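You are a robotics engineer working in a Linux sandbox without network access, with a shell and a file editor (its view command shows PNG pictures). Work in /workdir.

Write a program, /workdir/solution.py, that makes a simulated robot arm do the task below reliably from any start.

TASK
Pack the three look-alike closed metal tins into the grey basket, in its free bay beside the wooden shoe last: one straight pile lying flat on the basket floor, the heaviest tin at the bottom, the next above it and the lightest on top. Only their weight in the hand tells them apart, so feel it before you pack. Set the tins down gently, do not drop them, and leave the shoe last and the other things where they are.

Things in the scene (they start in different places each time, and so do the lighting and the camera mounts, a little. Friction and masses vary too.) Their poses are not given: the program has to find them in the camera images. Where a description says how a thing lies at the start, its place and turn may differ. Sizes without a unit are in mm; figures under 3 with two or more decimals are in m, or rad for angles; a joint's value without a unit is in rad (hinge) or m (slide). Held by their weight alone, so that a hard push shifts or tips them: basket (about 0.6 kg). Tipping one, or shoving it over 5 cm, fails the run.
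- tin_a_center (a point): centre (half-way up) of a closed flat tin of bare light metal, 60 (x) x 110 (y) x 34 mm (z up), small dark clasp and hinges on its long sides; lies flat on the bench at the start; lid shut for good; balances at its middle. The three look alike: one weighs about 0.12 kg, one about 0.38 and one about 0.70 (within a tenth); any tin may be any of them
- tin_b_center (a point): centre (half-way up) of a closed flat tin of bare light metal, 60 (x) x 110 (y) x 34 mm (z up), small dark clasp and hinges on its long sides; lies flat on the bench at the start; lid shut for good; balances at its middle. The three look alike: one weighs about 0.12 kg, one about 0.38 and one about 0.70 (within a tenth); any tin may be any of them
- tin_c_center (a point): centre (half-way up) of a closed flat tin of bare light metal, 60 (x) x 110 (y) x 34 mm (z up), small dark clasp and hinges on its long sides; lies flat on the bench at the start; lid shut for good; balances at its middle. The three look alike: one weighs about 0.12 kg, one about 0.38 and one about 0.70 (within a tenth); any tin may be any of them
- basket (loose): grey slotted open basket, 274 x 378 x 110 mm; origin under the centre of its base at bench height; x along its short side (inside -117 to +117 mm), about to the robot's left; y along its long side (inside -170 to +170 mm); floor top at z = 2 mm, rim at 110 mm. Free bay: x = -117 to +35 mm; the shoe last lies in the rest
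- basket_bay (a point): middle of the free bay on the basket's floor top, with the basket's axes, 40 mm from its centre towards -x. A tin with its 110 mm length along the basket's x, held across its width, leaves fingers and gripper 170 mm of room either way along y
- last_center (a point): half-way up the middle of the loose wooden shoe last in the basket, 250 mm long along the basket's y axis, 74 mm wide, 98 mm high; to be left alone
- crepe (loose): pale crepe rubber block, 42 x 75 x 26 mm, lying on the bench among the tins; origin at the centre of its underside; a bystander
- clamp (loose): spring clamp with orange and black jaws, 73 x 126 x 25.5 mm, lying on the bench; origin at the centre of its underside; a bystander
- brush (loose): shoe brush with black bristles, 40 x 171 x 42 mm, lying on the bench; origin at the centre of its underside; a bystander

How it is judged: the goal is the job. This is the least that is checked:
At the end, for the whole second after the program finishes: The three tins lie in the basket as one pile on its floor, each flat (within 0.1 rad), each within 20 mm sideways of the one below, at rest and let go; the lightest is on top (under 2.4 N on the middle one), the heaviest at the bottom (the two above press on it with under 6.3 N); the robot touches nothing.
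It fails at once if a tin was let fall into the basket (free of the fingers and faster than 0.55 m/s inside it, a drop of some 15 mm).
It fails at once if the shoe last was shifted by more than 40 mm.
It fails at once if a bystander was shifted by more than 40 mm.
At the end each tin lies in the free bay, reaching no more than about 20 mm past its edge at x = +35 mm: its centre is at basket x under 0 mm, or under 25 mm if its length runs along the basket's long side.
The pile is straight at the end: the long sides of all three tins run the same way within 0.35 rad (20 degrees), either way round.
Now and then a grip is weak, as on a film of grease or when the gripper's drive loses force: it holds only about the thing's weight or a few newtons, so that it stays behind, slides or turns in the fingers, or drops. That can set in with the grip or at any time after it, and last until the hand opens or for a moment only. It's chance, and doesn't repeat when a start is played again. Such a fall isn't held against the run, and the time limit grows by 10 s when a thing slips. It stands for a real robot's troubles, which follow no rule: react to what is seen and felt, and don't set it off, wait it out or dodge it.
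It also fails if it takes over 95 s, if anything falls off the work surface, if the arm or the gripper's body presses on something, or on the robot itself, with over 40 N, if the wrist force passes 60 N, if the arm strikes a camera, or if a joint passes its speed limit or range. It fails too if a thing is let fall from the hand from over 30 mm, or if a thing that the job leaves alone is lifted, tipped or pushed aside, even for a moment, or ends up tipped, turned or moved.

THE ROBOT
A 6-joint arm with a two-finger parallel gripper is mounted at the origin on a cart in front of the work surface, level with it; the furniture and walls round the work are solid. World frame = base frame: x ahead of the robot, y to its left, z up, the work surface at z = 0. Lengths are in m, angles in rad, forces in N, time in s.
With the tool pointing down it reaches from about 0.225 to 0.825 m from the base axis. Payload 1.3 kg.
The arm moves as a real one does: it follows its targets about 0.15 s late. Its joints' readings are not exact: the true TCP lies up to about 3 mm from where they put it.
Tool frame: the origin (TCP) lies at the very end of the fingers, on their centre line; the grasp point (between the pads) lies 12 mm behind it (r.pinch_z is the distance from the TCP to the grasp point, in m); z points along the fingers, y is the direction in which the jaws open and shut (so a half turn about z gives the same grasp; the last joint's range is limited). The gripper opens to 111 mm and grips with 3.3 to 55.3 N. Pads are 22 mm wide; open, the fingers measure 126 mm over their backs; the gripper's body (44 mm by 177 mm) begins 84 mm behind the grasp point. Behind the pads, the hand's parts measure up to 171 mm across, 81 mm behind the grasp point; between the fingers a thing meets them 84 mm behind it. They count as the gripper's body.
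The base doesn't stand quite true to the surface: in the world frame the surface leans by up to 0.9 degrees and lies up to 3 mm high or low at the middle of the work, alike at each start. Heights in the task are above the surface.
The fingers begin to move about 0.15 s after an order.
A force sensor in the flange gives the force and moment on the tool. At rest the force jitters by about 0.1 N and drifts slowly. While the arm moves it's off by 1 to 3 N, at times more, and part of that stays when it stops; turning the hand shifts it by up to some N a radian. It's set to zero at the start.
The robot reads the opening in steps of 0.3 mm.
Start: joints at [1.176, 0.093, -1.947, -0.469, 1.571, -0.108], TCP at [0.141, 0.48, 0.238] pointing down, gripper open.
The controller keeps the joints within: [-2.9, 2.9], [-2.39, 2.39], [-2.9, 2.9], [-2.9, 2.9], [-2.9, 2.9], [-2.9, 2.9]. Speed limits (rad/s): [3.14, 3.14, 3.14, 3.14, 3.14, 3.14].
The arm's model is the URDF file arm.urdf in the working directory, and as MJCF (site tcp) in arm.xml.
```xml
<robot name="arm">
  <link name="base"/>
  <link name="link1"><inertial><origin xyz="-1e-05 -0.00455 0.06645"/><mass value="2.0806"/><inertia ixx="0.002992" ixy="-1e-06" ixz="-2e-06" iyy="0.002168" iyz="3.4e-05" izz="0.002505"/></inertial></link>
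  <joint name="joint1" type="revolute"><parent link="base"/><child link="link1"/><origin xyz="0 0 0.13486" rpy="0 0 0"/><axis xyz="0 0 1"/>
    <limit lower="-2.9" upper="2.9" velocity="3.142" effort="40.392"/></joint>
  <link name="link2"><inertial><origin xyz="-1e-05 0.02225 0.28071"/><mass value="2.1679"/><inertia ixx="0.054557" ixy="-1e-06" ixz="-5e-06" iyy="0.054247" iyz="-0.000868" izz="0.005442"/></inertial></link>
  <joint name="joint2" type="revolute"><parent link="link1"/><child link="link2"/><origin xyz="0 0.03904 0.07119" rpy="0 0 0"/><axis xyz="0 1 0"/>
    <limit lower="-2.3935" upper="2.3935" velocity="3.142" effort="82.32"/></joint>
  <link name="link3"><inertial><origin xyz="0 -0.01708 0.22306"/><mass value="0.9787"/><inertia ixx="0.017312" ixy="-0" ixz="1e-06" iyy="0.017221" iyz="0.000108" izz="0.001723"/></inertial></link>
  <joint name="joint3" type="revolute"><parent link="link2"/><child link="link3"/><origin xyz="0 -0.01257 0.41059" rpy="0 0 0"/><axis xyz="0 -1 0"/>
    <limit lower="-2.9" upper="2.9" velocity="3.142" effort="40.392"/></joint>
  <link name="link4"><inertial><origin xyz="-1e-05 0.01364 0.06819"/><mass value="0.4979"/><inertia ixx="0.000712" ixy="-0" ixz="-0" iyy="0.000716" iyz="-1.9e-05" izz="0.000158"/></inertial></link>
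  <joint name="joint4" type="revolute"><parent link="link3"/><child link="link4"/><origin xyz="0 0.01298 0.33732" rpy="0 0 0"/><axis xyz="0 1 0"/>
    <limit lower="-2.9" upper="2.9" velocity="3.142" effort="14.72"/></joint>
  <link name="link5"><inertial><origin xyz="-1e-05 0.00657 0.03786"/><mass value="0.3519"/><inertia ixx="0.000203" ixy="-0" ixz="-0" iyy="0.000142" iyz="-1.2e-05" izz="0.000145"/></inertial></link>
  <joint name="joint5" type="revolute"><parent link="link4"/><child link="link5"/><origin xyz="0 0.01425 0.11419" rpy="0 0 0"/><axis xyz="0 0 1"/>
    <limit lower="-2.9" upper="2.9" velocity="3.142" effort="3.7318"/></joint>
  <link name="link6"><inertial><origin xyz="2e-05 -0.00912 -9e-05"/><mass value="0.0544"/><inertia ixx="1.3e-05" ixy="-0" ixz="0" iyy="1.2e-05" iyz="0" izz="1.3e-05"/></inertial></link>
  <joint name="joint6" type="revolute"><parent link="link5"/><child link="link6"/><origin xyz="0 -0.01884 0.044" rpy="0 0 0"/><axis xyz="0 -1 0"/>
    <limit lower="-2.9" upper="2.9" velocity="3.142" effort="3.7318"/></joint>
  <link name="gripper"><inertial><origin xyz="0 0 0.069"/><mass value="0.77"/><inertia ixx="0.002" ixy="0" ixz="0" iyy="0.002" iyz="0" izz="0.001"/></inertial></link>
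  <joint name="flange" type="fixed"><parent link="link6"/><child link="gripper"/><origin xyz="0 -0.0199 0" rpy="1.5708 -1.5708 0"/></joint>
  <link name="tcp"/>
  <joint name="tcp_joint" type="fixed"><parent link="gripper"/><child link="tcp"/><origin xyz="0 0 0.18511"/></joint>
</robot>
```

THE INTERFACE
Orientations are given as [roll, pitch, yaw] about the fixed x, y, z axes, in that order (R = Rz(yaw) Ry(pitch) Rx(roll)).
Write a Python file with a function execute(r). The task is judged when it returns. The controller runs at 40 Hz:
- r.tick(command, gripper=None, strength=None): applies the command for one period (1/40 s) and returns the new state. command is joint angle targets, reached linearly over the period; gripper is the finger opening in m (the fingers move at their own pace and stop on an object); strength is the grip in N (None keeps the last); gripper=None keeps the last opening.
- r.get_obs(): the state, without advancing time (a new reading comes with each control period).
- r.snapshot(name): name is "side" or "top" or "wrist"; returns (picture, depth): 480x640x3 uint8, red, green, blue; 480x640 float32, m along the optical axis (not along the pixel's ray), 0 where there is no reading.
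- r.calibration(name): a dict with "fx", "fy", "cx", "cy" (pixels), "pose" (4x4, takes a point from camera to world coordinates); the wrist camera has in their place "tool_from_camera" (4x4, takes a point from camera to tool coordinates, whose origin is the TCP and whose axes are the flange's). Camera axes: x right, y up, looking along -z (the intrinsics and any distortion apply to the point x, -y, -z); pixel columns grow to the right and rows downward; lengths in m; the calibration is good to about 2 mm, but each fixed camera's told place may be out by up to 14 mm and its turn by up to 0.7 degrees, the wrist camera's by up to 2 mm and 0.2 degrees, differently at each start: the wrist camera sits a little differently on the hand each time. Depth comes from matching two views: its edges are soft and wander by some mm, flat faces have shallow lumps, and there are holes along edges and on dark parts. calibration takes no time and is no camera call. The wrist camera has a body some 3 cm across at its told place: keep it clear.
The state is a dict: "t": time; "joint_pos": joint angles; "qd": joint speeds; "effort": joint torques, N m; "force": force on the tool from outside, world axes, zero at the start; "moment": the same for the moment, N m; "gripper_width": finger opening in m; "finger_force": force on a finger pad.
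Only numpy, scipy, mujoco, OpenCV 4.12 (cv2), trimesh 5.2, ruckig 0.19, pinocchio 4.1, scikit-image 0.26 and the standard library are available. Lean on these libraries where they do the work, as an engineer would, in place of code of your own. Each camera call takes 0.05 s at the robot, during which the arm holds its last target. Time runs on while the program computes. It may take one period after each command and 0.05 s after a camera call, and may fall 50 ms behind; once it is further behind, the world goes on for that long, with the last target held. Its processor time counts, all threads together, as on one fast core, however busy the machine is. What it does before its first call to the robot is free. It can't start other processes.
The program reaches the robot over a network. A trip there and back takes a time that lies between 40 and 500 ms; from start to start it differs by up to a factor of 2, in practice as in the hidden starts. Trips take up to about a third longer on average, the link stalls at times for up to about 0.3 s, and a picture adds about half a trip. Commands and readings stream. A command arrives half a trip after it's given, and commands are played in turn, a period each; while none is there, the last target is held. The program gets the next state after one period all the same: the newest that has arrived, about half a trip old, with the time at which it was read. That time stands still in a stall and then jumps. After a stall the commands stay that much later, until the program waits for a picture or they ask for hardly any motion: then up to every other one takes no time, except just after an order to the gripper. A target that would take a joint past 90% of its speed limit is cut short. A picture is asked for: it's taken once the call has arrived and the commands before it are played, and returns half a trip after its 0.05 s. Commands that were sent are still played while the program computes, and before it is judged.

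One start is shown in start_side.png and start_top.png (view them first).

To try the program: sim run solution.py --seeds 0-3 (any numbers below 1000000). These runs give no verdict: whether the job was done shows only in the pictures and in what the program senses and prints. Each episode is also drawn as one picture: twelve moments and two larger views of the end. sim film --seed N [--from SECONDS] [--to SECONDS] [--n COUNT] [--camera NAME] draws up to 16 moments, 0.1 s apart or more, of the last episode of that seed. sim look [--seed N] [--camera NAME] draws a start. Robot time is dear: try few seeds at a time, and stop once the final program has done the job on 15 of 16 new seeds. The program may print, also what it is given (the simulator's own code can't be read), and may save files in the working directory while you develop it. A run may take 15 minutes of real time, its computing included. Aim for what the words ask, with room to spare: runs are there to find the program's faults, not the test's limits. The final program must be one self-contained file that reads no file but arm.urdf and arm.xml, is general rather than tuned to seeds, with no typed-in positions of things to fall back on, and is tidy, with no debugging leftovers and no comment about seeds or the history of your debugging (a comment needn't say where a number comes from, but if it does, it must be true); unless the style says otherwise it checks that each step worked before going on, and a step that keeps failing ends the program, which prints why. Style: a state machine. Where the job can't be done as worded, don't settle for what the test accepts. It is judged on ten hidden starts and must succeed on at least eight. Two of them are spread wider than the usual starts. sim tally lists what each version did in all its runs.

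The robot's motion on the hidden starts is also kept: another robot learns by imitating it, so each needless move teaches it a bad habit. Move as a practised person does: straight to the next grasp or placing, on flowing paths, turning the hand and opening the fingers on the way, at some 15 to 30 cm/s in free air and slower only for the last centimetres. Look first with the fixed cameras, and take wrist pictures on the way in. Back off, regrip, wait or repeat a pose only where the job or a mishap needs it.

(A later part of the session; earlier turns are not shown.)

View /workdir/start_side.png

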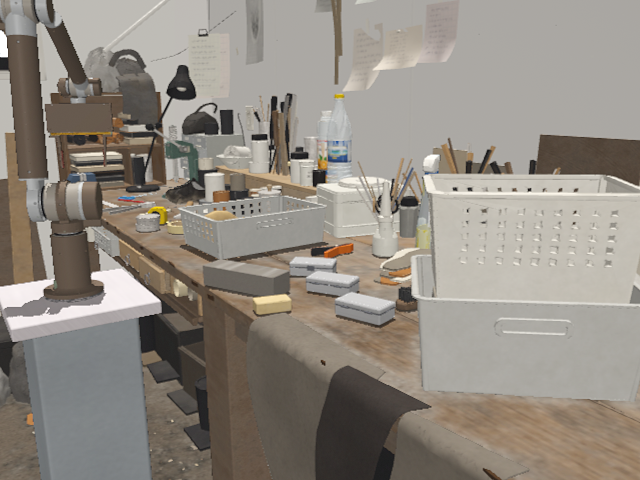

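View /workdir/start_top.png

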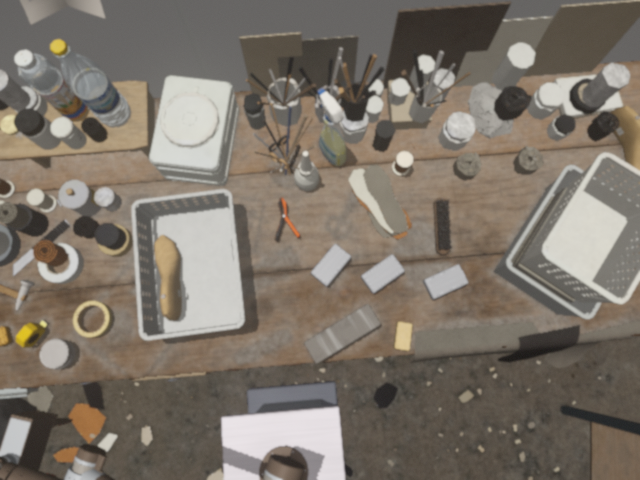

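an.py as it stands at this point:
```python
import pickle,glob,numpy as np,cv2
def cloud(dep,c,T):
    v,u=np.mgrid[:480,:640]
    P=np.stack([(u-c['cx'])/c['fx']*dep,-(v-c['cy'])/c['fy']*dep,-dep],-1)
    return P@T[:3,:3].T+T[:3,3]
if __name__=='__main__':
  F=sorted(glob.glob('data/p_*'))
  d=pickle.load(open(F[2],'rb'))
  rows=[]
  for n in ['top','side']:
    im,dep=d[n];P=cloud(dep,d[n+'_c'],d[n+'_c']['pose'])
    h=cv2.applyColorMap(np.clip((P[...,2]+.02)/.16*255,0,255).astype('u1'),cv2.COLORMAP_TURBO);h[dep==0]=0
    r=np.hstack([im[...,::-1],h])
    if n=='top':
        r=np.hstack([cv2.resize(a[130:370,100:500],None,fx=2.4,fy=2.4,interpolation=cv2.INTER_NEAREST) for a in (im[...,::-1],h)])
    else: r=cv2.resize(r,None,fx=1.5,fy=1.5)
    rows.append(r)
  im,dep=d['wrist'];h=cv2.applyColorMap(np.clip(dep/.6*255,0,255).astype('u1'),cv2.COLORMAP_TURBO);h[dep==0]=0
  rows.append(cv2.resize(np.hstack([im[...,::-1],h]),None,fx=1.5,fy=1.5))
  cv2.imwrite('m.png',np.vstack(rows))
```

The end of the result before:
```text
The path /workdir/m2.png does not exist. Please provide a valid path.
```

```bash
cd /workdir; python3 -c "
from an import *
out=np.full((700,1900,3),255,'u1')
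for i in range(-11,27):out[:,550+i*50]=(255,150,0) if i%5==0 else (255,230,200)
for i in range(13):out[650-i*50]=(255,150,0) if i%5==0 else (255,230,200)
for f in sorted(glob.glob('data/p_*'))[:3]:
  d=pickle.load(open(f,'rb'))
  im,dep=d['wrist'];k=np.ones((7,7),'u1');dd=cv2.medianBlur(dep,3)
  ok=(dep>0)&(dep<.22)&(cv2.dilate(dd,k)-cv2.erode(dd,k)<.008)
  P=cloud(dep,d['wrist_c'],d['wrist_c']['tool_from_camera'])[ok]
  out[(650+P[:,2]*5000).astype(int),(550+P[:,1]*5000).astype(int)]=0
  out[(650+P[:,2]*5000).astype(int),(1550+P[:,0]*5000).astype(int)]=0
cv2.imwrite('m.png',np.vstack([out,np.hstack([cv2.resize(d['side'][0][60:220,20:160,::-1],(834,800)),cv2.resize(np.clip(im[...,::-1]*2.5,0,255).astype('u1'),(1066,800))])]))
"
```

View /workdir/m.png

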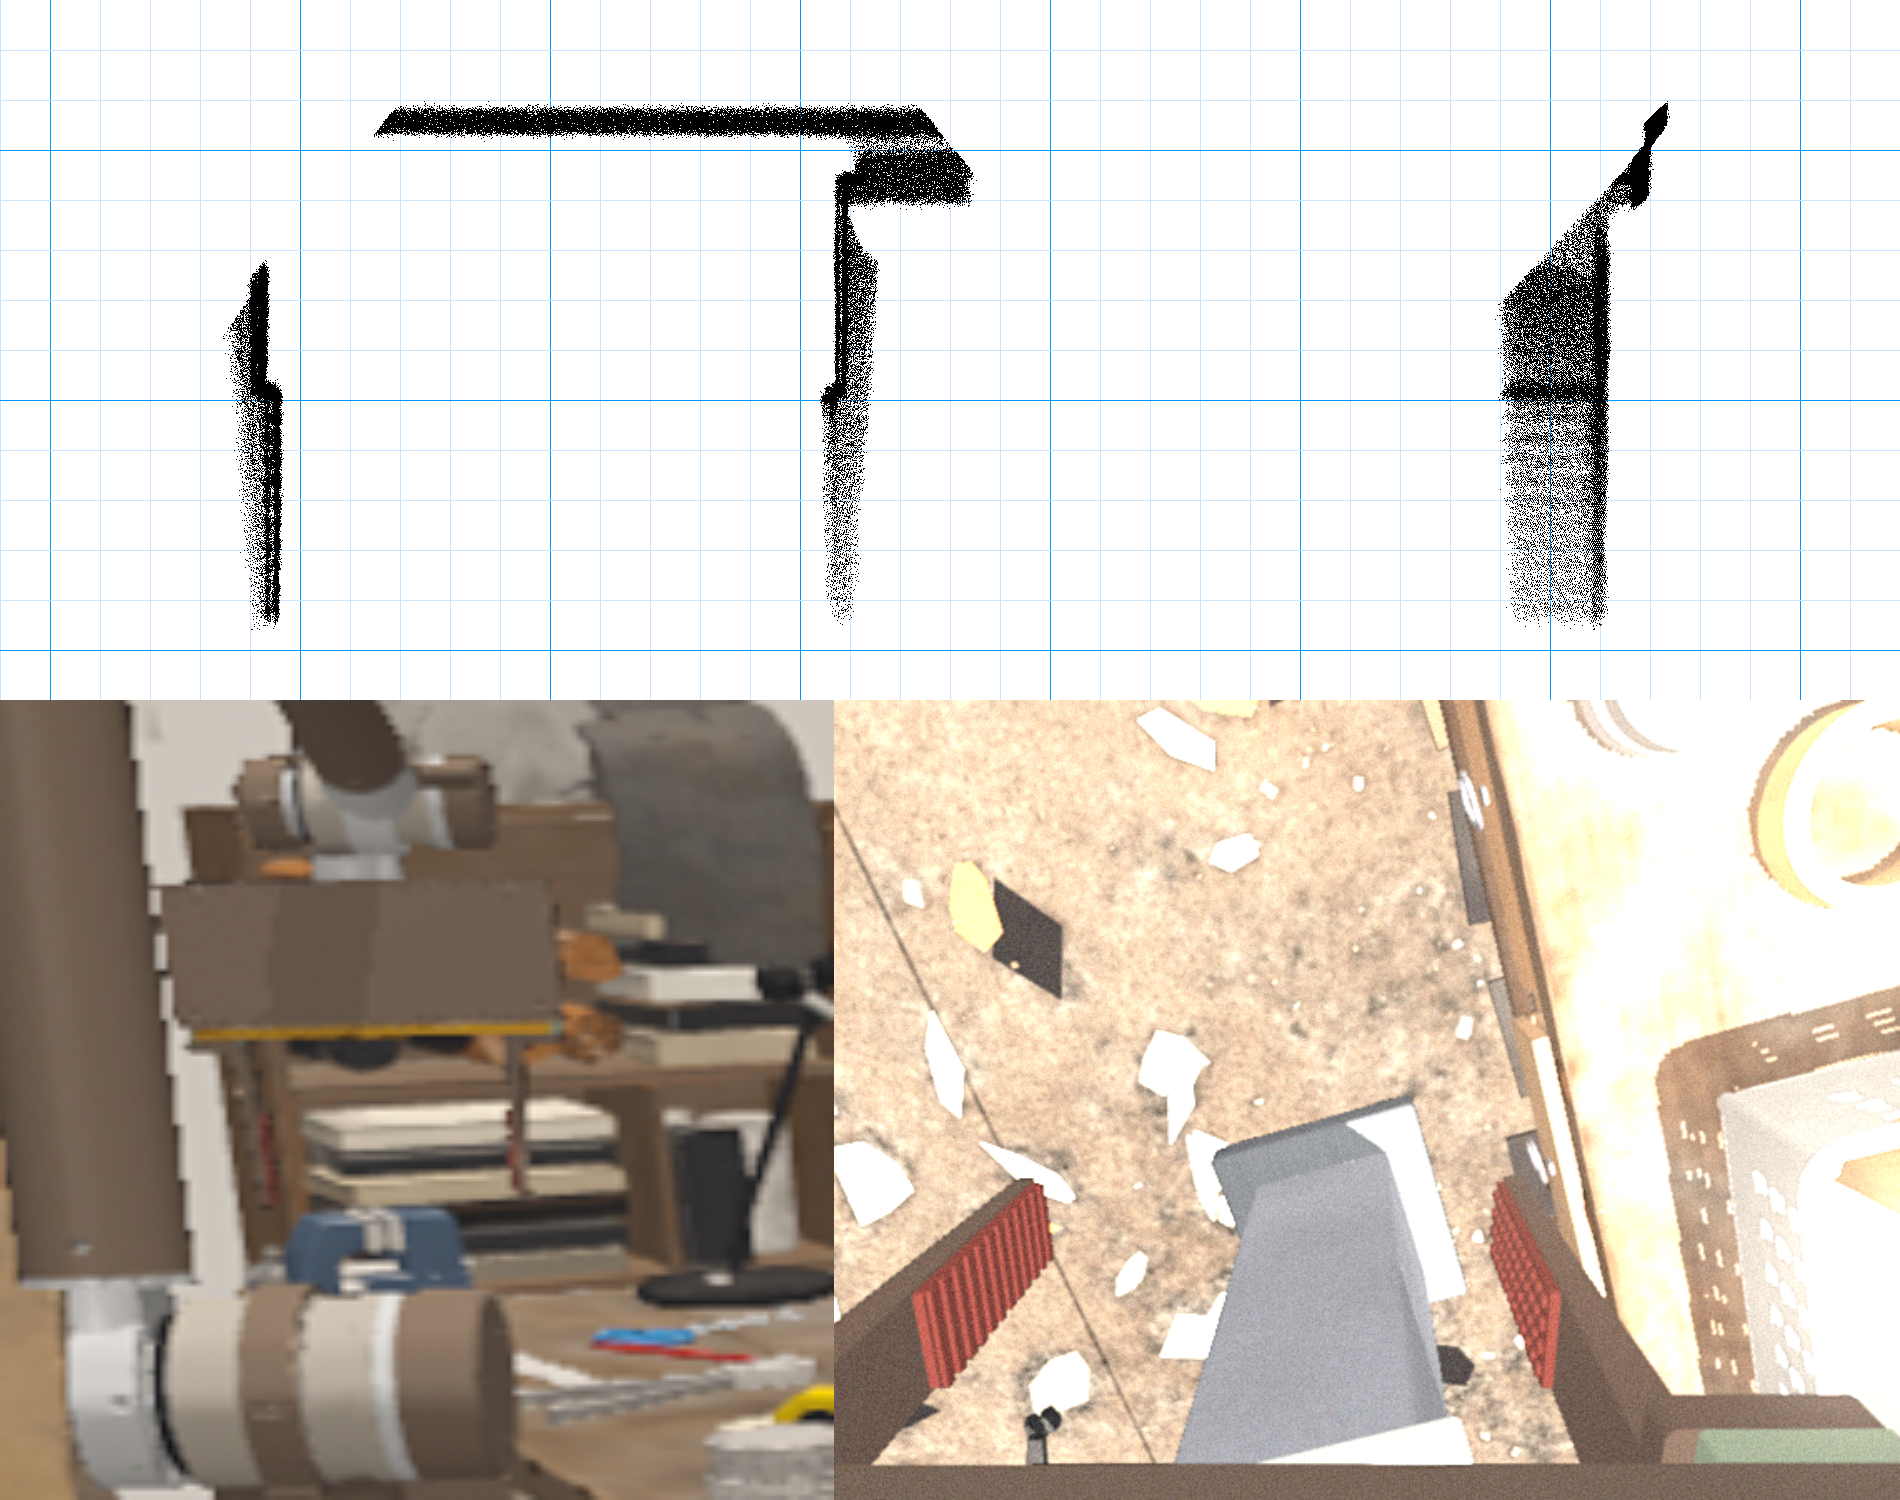

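```bash
cd /workdir; cat > part1.py <<'E'
"""Weigh three look-alike tins in the hand and pile them in the basket, heaviest first.

A tin's frame has its origin in the middle of the lid, x along its length and z out of the lid.
The basket's frame is the task's. All poses are 4x4 matrices in the robot's base frame.
"""
import itertools
import os
from collections import deque
from dataclasses import dataclass

import cv2
import mujoco
import numpy as np
from scipy.ndimage import uniform_filter1d
from scipy.optimize import least_squares
from scipy.spatial.transform import Rotation

cv2.setNumThreads(1)

DT = 1 / 40
UP = np.array([0.0, 0.0, 1.0])

TIN_L, TIN_W, TIN_H = 0.110, 0.060, 0.034
TIN_WEIGHTS = 9.81 * np.array([0.70, 0.38, 0.12])    # in the pile's order, from the bottom
RIM_HALF = np.array([0.137, 0.189])
RIM_Z, RIM_WIDTH, FLOOR_Z = 0.110, 0.012, 0.002
FLOOR_HALF = np.array([0.117, 0.170])
BAY_X = -0.040

REACH = (0.225, 0.825)
MAX_OPENING = 0.111
JOINT_LIMIT = np.array([2.9, 2.39, 2.9, 2.9, 2.9, 2.9])

FREE_SPEED, NEAR_SPEED, TOUCH_SPEED = 0.28, 0.10, 0.02
ACCELERATION, TURN_SPEED = 0.9, 1.7


class Failure(Exception):
    """A step that cannot be made to work; the message says why."""


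# ---------------------------------------------------------------- geometry

def make_pose(position=(0, 0, 0), rotation=np.eye(3)):
    pose = np.eye(4)
    pose[:3, :3], pose[:3, 3] = rotation, position
    return pose


def turn(axis, angle):
    return make_pose(rotation=Rotation.from_euler(axis, angle).as_matrix())


def shift(x=0.0, y=0.0, z=0.0):
    return make_pose((x, y, z))


def transform(pose, points):
    return points @ pose[:3, :3].T + pose[:3, 3]


def local(pose, points):
    return (points - pose[:3, 3]) @ pose[:3, :3]


def unit(vector):
    return vector / np.linalg.norm(vector)


def angle_between(a, b):
    return float(np.arccos(np.clip(a @ b, -1, 1)))


def plane_pose(origin, normal, heading=(1.0, 0.0, 0.0)):
    """The frame with z along `normal` and x as near `heading` as it can be."""
    y = unit(np.cross(normal, heading))
    return make_pose(origin, np.column_stack([np.cross(y, normal), y, normal]))


def fit_plane(points, near, tolerances):
    """Refine the plane z = 0 of the frame `near` on the points that lie ever closer to it."""
    for tolerance in tolerances:
        p = local(near, points)
        p = p[np.abs(p[:, 2]) < tolerance]
        if len(p) < 30:
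            break
        a, b, c = np.linalg.lstsq(np.column_stack([p[:, :2], np.ones(len(p))]), p[:, 2], rcond=None)[0]
        near = near @ plane_pose((0, 0, c), unit(np.array([-a, -b, 1.0])))
    return near


def thin_out(points, cell):
    keys = np.floor(points / cell).astype(np.int64) @ np.array([1, 1 << 20, 1 << 40])
    return points[np.unique(keys, return_index=True)[1]]


def in_reach(points):
    radius = np.hypot(points[..., 0], points[..., 1])
    return (radius > REACH[0]) & (radius < REACH[1]) & (points[..., 0] > 0)


# ---------------------------------------------------------------- seeing

class View:
    """One picture with its depth, placed in the world by `pose`."""

    def __init__(self, picture, depth, calibration, pose, tolerance):
        self.picture, self.pose, self.tolerance = picture, pose, tolerance
        self.depth = cv2.medianBlur(depth, 3)
        self.fx, self.fy, self.cx, self.cy = (calibration[k] for k in ("fx", "fy", "cx", "cy"))

    def cloud(self, stride=2, max_step=0.03):
        """World points and their colours, without holes and the smear along depth edges."""
        kernel = np.ones((3, 3), np.uint8)
        step = cv2.morphologyEx(self.depth, cv2.MORPH_GRADIENT, kernel)[::stride, ::stride]
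        depth = self.depth[::stride, ::stride]
        v, u = np.nonzero((depth > 0) & (step < max_step))
        d = depth[v, u]
        u, v = u * stride, v * stride
        points = np.column_stack([(u - self.cx) / self.fx * d, (self.cy - v) / self.fy * d, -d])
        return transform(self.pose, points), self.picture[v, u]

    def plane_evidence(self, frame, half, cell):
        """Look through a square grid on the plane z = 0 of `frame`, indexed [y, x].

        +1: bare metal lies in the plane there; -1: it does not; 0: hidden or without a reading.
        """
        n = int(round(half / cell))
        axis = (np.arange(-n, n + 1) * cell).astype(np.float32)
        m = (np.linalg.inv(self.pose) @ frame).astype(np.float32)
        x, y, z = (m[i, 0] * axis[None, :] + m[i, 1] * axis[:, None] + m[i, 3] for i in range(3))
        distance = np.maximum(-z, 1e-3)
        u = (self.cx + self.fx * x / distance).astype(np.float32)
        v = (self.cy - self.fy * y / distance).astype(np.float32)
        depth = cv2.remap(self.depth, u, v, cv2.INTER_NEAREST)
        height = local(frame, self.pose[:3, 3])[2] * (1 - depth / distance)
        evidence = np.clip(3 + 2 * height / self.tolerance, -1, 1)
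        evidence[~is_metal(cv2.remap(self.picture, u, v, cv2.INTER_NEAREST))] = -1
        evidence[(depth == 0) | (height > 1.5 * self.tolerance)] = 0
        return evidence.astype(np.float32)


def is_metal(colours):
    """Pale and nearly colourless, in light or in shadow."""
    red, green, blue = (colours[..., i].astype(np.float32) for i in range(3))
    return (blue > 0.78 * np.maximum(red, green)) & (blue > 45)


def match_faces(view, frame, half, cell, yaws, size=(TIN_L, TIN_W), count=1):
    """The best places for a free-standing rectangular face in a plane, as (score, pose)."""
    evidence = view.plane_evidence(frame, half, cell)
    n = evidence.shape[0] // 2
    inner = tuple(int(s / cell / 2) * 2 - 1 for s in size)
    outer = tuple(k + 2 * int(round(0.009 / cell)) for k in inner)
    best, best_yaw = np.full(evidence.shape, -2, np.float32), np.zeros(evidence.shape, np.float32)
    for yaw in yaws:
        spin = cv2.getRotationMatrix2D((n, n), np.degrees(yaw), 1.0)
        turned = cv2.warpAffine(evidence, spin, evidence.shape)
        seen = np.maximum(turned, 0)
        around = cv2.boxFilter(seen, -1, outer, normalize=False) - cv2.boxFilter(seen, -1, inner, normalize=False)
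        score = cv2.blur(turned, inner) - around / np.float32(np.prod(outer) - np.prod(inner))
        score = cv2.warpAffine(score, spin, evidence.shape, flags=cv2.INTER_LINEAR | cv2.WARP_INVERSE_MAP)
        best_yaw[score > best] = yaw
        np.maximum(best, score, out=best)
    matches = []
    for _ in range(count):
        _, score, _, (col, row) = cv2.minMaxLoc(best)
        pose = frame @ shift((col - n) * cell, (row - n) * cell) @ turn("z", best_yaw[row, col])
        matches.append((score, centre_face(view, pose, size)))
        cv2.circle(best, (col, row), int(size[1] / cell), -2, -1)
    return matches


def centre_face(view, pose, size):
    """Settle a matched face on the centroid and long axis of what is seen of it."""
    cell, half = 0.001, size[0] / 2 + 0.006
    for _ in range(3):
        evidence = view.plane_evidence(pose, half, cell)
        n = evidence.shape[0] // 2
        y, x = np.abs(np.ogrid[-n:n + 1, -n:n + 1][0]) * cell, np.abs(np.arange(-n, n + 1)) * cell
        inside = (x < size[0] / 2) & (y < size[1] / 2)
        mass = np.where(evidence == 0, inside, (evidence + 1) / 2) * (y < size[1] / 2 + 0.006)
        m = cv2.moments(mass.astype(np.float32))
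        if m["m00"] < 100:
            break
        yaw = 0.5 * np.arctan2(2 * m["mu11"], m["mu20"] - m["mu02"])
        pose = pose @ shift((m["m10"] / m["m00"] - n) * cell, (m["m01"] / m["m00"] - n) * cell) @ turn("z", yaw)
    return pose


def find_bench(points):
    """The bench as a frame: the commonest level near z = 0 within the arm's reach."""
    points = points[in_reach(points) & (np.abs(points[:, 2]) < 0.05)]
    if len(points) < 500:
        raise Failure("the bench is not in view")
    counts, edges = np.histogram(points[:, 2], bins=np.arange(-0.05, 0.051, 0.004))
    level = edges[np.argmax(uniform_filter1d(counts, 3))] + 0.002
    return fit_plane(points[::3], shift(z=level), (0.015, 0.010, 0.006, 0.004, 0.004))


def find_basket(points, bench):
    """Match the rim's outline, then turn the frame so that the shoe last is on its +x side."""
    p = local(bench, points)
    p = p[np.abs(p[:, :2]).max(axis=1) < 1.0]
    rim = p[np.abs(p[:, 2] - (RIM_Z - 0.008)) < 0.016, :2]
    floor = p[np.abs(p[:, 2]) < 0.012, :2]
    cell, n = 0.005, 200
    middle = RIM_HALF - RIM_WIDTH / 2
    outer, inner = (tuple(int(k) * 2 + 1 for k in (middle + d) / cell) for d in (0.010, -0.010))
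    best = (-1.0, None)
    for yaw in np.pi / 2 + np.radians(np.arange(-45, 46, 3)):
        axes = turn("z", yaw)[:2, :2]
        image = np.zeros((2 * n + 1, 2 * n + 1), np.float32)
        col, row = np.clip(np.round(rim @ axes / cell).astype(int) + n, 0, 2 * n).T
        image[row, col] = 1
        within = cv2.boxFilter(image, -1, inner, normalize=False)
        score = cv2.boxFilter(image, -1, outer, normalize=False) - 1.3 * within
        _, top, _, place = cv2.minMaxLoc(score)
        if top > best[0]:
            best = (top, np.append(axes @ (np.array(place) - n) * cell, yaw))

    def frame(guess):
        return shift(guess[0], guess[1]) @ turn("z", guess[2])

    def off_rim(guess, xy):
        return (np.abs((xy - guess[:2]) @ frame(guess)[:2, :2]) - middle).max(axis=1)

    rim = rim[np.abs(off_rim(best[1], rim)) < 0.015]
    if len(rim) < 150:
        raise Failure("the basket is not in view")
    guess = least_squares(off_rim, best[1], args=(rim,), loss="soft_l1", f_scale=0.003).x
    q = local(frame(guess), p)
    last = q[(np.abs(q[:, :2]) < FLOOR_HALF - 0.015).all(axis=1) & (q[:, 2] > 0.04) & (q[:, 2] < RIM_Z)]
    return bench @ frame(guess) @ turn("z", np.pi if len(last) and np.median(last[:, 0]) < 0 else 0.0)


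# ---------------------------------------------------------------- moving

def plan_path(start, waypoints, goal_rotation, turn_span=(0.0, 1.0)):
    """Tool poses, one for each period, along rounded straight legs.

    waypoints: (position, speed on the leg that leads there, radius of its corner).
    turn_span: the hand turns between these two (fractional) waypoint numbers; the start is 0.
    """
    corners = [start[:3, 3]] + [np.asarray(w[0], float) for w in waypoints]
    lengths = np.maximum(np.linalg.norm(np.diff(corners, axis=0), axis=1), 1e-5)
    marks = np.append(0, np.cumsum(lengths))
    s = np.linspace(0, marks[-1], max(int(marks[-1] / 0.001), 30))

    def on_legs(at):
        return np.stack([np.interp(at, marks, c) for c in np.transpose(corners)], axis=-1)

    points = on_legs(s)
    for i in range(1, len(corners) - 1):
        before = min(waypoints[i - 1][2], lengths[i - 1] * (0.9 if i == 1 else 0.5))
        after = min(waypoints[i - 1][2], lengths[i] * (0.9 if i == len(corners) - 2 else 0.5))
        if before > 0:
            bend = (s > marks[i] - before) & (s < marks[i] + after)
            t = ((s[bend] - marks[i] + before) / (before + after))[:, None]
            points[bend] = ((1 - t) ** 2 * on_legs(marks[i] - before) + 2 * t * (1 - t) * corners[i]
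                            + t ** 2 * on_legs(marks[i] + after))

    rotation = Rotation.from_matrix(goal_rotation @ start[:3, :3].T).as_rotvec()
    s0, s1 = np.interp(turn_span, np.arange(len(marks)), marks)
    share = np.clip((s - s0) / max(s1 - s0, 1e-6), 0, 1)
    share = (share + share * share * (3 - 2 * share)) / 2

    steps = np.diff(points, axis=0)
    ds = np.maximum(np.linalg.norm(steps, axis=1), 1e-9)
    curvature = np.linalg.norm(np.gradient(steps / ds[:, None], axis=0), axis=1) / ds
    leg = np.searchsorted(marks, (s[1:] + s[:-1]) / 2) - 1
    speed = np.minimum.reduce([
        np.array([w[1] for w in waypoints])[leg],
        np.sqrt(1.5 * ACCELERATION / (curvature + 1e-6)),
        TURN_SPEED * ds / (np.diff(share) * np.linalg.norm(rotation) + 1e-12)])
    ramp = 2 * ACCELERATION * (np.cumsum(ds) - ds / 2)
    squared = np.minimum.reduce([speed ** 2, ramp, 2 * ACCELERATION * ds.sum() - ramp])
    squared = np.minimum.accumulate(squared - ramp) + ramp
    squared = np.minimum.accumulate((squared + ramp)[::-1])[::-1] - ramp
    times = np.append(0, np.cumsum(ds / np.sqrt(np.maximum(squared, 1e-18))))

    ticks = np.arange(-1, np.ceil(times[-1] / DT) + 3) * DT
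    samples = np.column_stack([np.interp(ticks, times, c) for c in (*points.T, share)])
    samples = uniform_filter1d(samples, 5, axis=0, mode="nearest")
    turns = Rotation.from_rotvec(samples[:, 3:] * rotation).as_matrix()
    return [make_pose(p, r @ start[:3, :3]) for p, r in zip(samples[:, :3], turns)]


class Arm:
    """Streams tool poses to the robot and keeps its latest readings."""

    def __init__(self, robot):
        folder = "." if os.path.exists("arm.xml") else os.path.dirname(os.path.abspath(__file__))
        self.model = mujoco.MjModel.from_xml_path(os.path.join(folder, "arm.xml"))
        self.data = mujoco.MjData(self.model)
        self.robot = robot
        self.state = robot.get_obs()
        self.joints = np.array(self.state["joint_pos"])
        self.target = self.forward(self.joints)
        self.opening, self.strength = MAX_OPENING, None
        self.forces = deque([np.array(self.state["force"])], maxlen=40)

    def forward(self, joints):
        self.data.qpos[:] = joints
        mujoco.mj_kinematics(self.model, self.data)
        return make_pose(self.data.site_xpos[0], self.data.site_xmat[0].reshape(3, 3))

    def inverse(self, pose, joints):
        """Joint angles for a tool pose, near `joints`; None if it is out of reach from there."""
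        jacobian = np.zeros((6, 6))
        for _ in range(40):
            now = self.forward(joints)
            spin = cv2.Rodrigues(pose[:3, :3] @ now[:3, :3].T)[0].ravel()
            error = np.append(pose[:3, 3] - now[:3, 3], spin)
            if np.abs(error).max() < 2e-5:
                return joints if (np.abs(joints) < JOINT_LIMIT - 0.02).all() else None
            mujoco.mj_comPos(self.model, self.data)
            mujoco.mj_jacSite(self.model, self.data, jacobian[:3], jacobian[3:], 0)
            step = jacobian.T @ np.linalg.solve(jacobian @ jacobian.T + 1e-5 * np.eye(6), error)
            joints = joints + step * min(1.0, 0.3 / np.abs(step).max())
        return None

    @property
    def pose(self):
        return self.forward(self.state["joint_pos"])

    @property
    def width(self):
        return self.state["gripper_width"]

    def force(self, samples):
        return np.mean(list(self.forces)[-samples:], axis=0)

    def tick(self, pose=None):
        if pose is not None:
            joints = self.inverse(pose, self.joints)
            if joints is None:
                raise Failure(f"the arm cannot reach {pose[:3, 3].round(3)}")
            self.joints, self.target = joints, pose
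        previous = self.state["t"]
        self.state = self.robot.tick(self.joints, gripper=self.opening, strength=self.strength)
        if self.state["t"] > previous:
            self.forces.append(np.array(self.state["force"]))

    def follow(self, path, stop=lambda: False):
        """Play a path; False if `stop` cut it short."""
        for pose in path:
            self.tick(pose)
            if stop():
                return False
        return True

    def wait(self, done, timeout):
        for _ in range(int(timeout / DT)):
            if done():
                return True
            self.tick()
        return done()

    def look(self, name):
        picture, depth = self.robot.snapshot(name)
        calibration = self.robot.calibration(name)
        self.state = self.robot.get_obs()
        if name == "wrist":
            return View(picture, depth, calibration, self.pose @ calibration["tool_from_camera"], 0.004)
        return View(picture, depth, calibration, np.array(calibration["pose"]), 0.008)
E
cat > t1.py <<'E'
from part1 import *
import pickle,glob,time
np.set_printoptions(precision=4,suppress=True)
out=[]
for f in sorted(glob.glob('data/p_*')):
    d=pickle.load(open(f,'rb'));c=d['top_c']
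    t=time.time()
    v=View(*d['top'],c,c['pose'],.008);P,C=v.cloud(1,0.06)
    b=find_bench(P);t1=time.time();B=find_basket(P,b);t2=time.time()
    M=match_faces(v,b@shift(.45,0,TIN_H),.7,.004,np.radians(np.arange(0,180,10)),count=6)
    print(b[:3,2],b[2,3],B[:3,3],B[:2,0],np.round([m[0] for m in M],2),t1-t,t2-t1,time.time()-t2)
    im=cv2.resize(d['top'][0][...,::-1],None,fx=2,fy=2)
    def dr(T,hx,hy,z,col):
        q=local(v.pose,transform(T,np.array([[hx,hy,z],[-hx,hy,z],[-hx,-hy,z],[hx,-hy,z]])))
        uv=np.c_[v.cx+v.fx*q[:,0]/-q[:,2],v.cy-v.fy*q[:,1]/-q[:,2]]*2+.5
        cv2.polylines(im,[(uv*16).astype(np.int32)],True,col,1,cv2.LINE_AA,4)
    dr(B,*RIM_HALF,.11,(0,0,255));dr(B@shift(BAY_X),.055,.03,0,(0,0,255))
    for s,T in M:dr(T,.055,.03,0,(0,255,0) if s>.5 else (255,0,0))
    out.append(im[260:740,200:1000])
cv2.imwrite('m.png',np.vstack([np.hstack(out[k:k+2]) for k in (0,2,4)]))
E
OMP_NUM_THREADS=1 python3 t1.py
```

View /workdir/m.png

```text
[-0.0029  0.0022  1.    ] -0.0015481487973897352 [ 0.6179  0.1936 -0.0002] [0.06   0.9982] [0.76 0.73 0.7  0.58 0.39 0.28] 0.16691374778747559 0.10807371139526367 0.08844137191772461
[-0.0098 -0.0103  0.9999] 0.001944188124556446 [1.105  0.5879 0.0188] [0.1265 0.9919] [0.71 0.65 0.62 0.49 0.42 0.4 ] 0.08262801170349121 0.09114933013916016 0.0884859561920166
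[-0.0005 -0.0153  0.9999] -0.011626771294758968 [ 0.5116  0.2599 -0.0074] [0.0195 0.9997] [0.77 0.74 0.63 0.42 0.29 0.25] 0.0851294994354248 0.10053396224975586 0.07928824424743652
[-0.0009 -0.0071  1.    ] 0.0011635529205978484 [0.5426 0.2032 0.0031] [0.1525 0.9883] [0.74 0.67 0.67 0.45 0.38 0.37] 0.048454999923706055 0.0999305248260498 0.08344030380249023
[-0.001  -0.0073  1.    ] -0.020683513336357817 [ 0.5536  0.2349 -0.0184] [0.141 0.99 ] [0.75 0.64 0.58 0.4  0.38 0.37] 0.03983616828918457 0.0919497013092041 0.08030152320861816
[-0.0046 -0.0058  1.    ] -0.018694466710610806 [ 1.1011  0.5754 -0.0103] [0.1564 0.9877] [0.72 0.69 0.59 0.39 0.36 0.35] 0.06259584426879883 0.08919310569763184 0.08675575256347656
```

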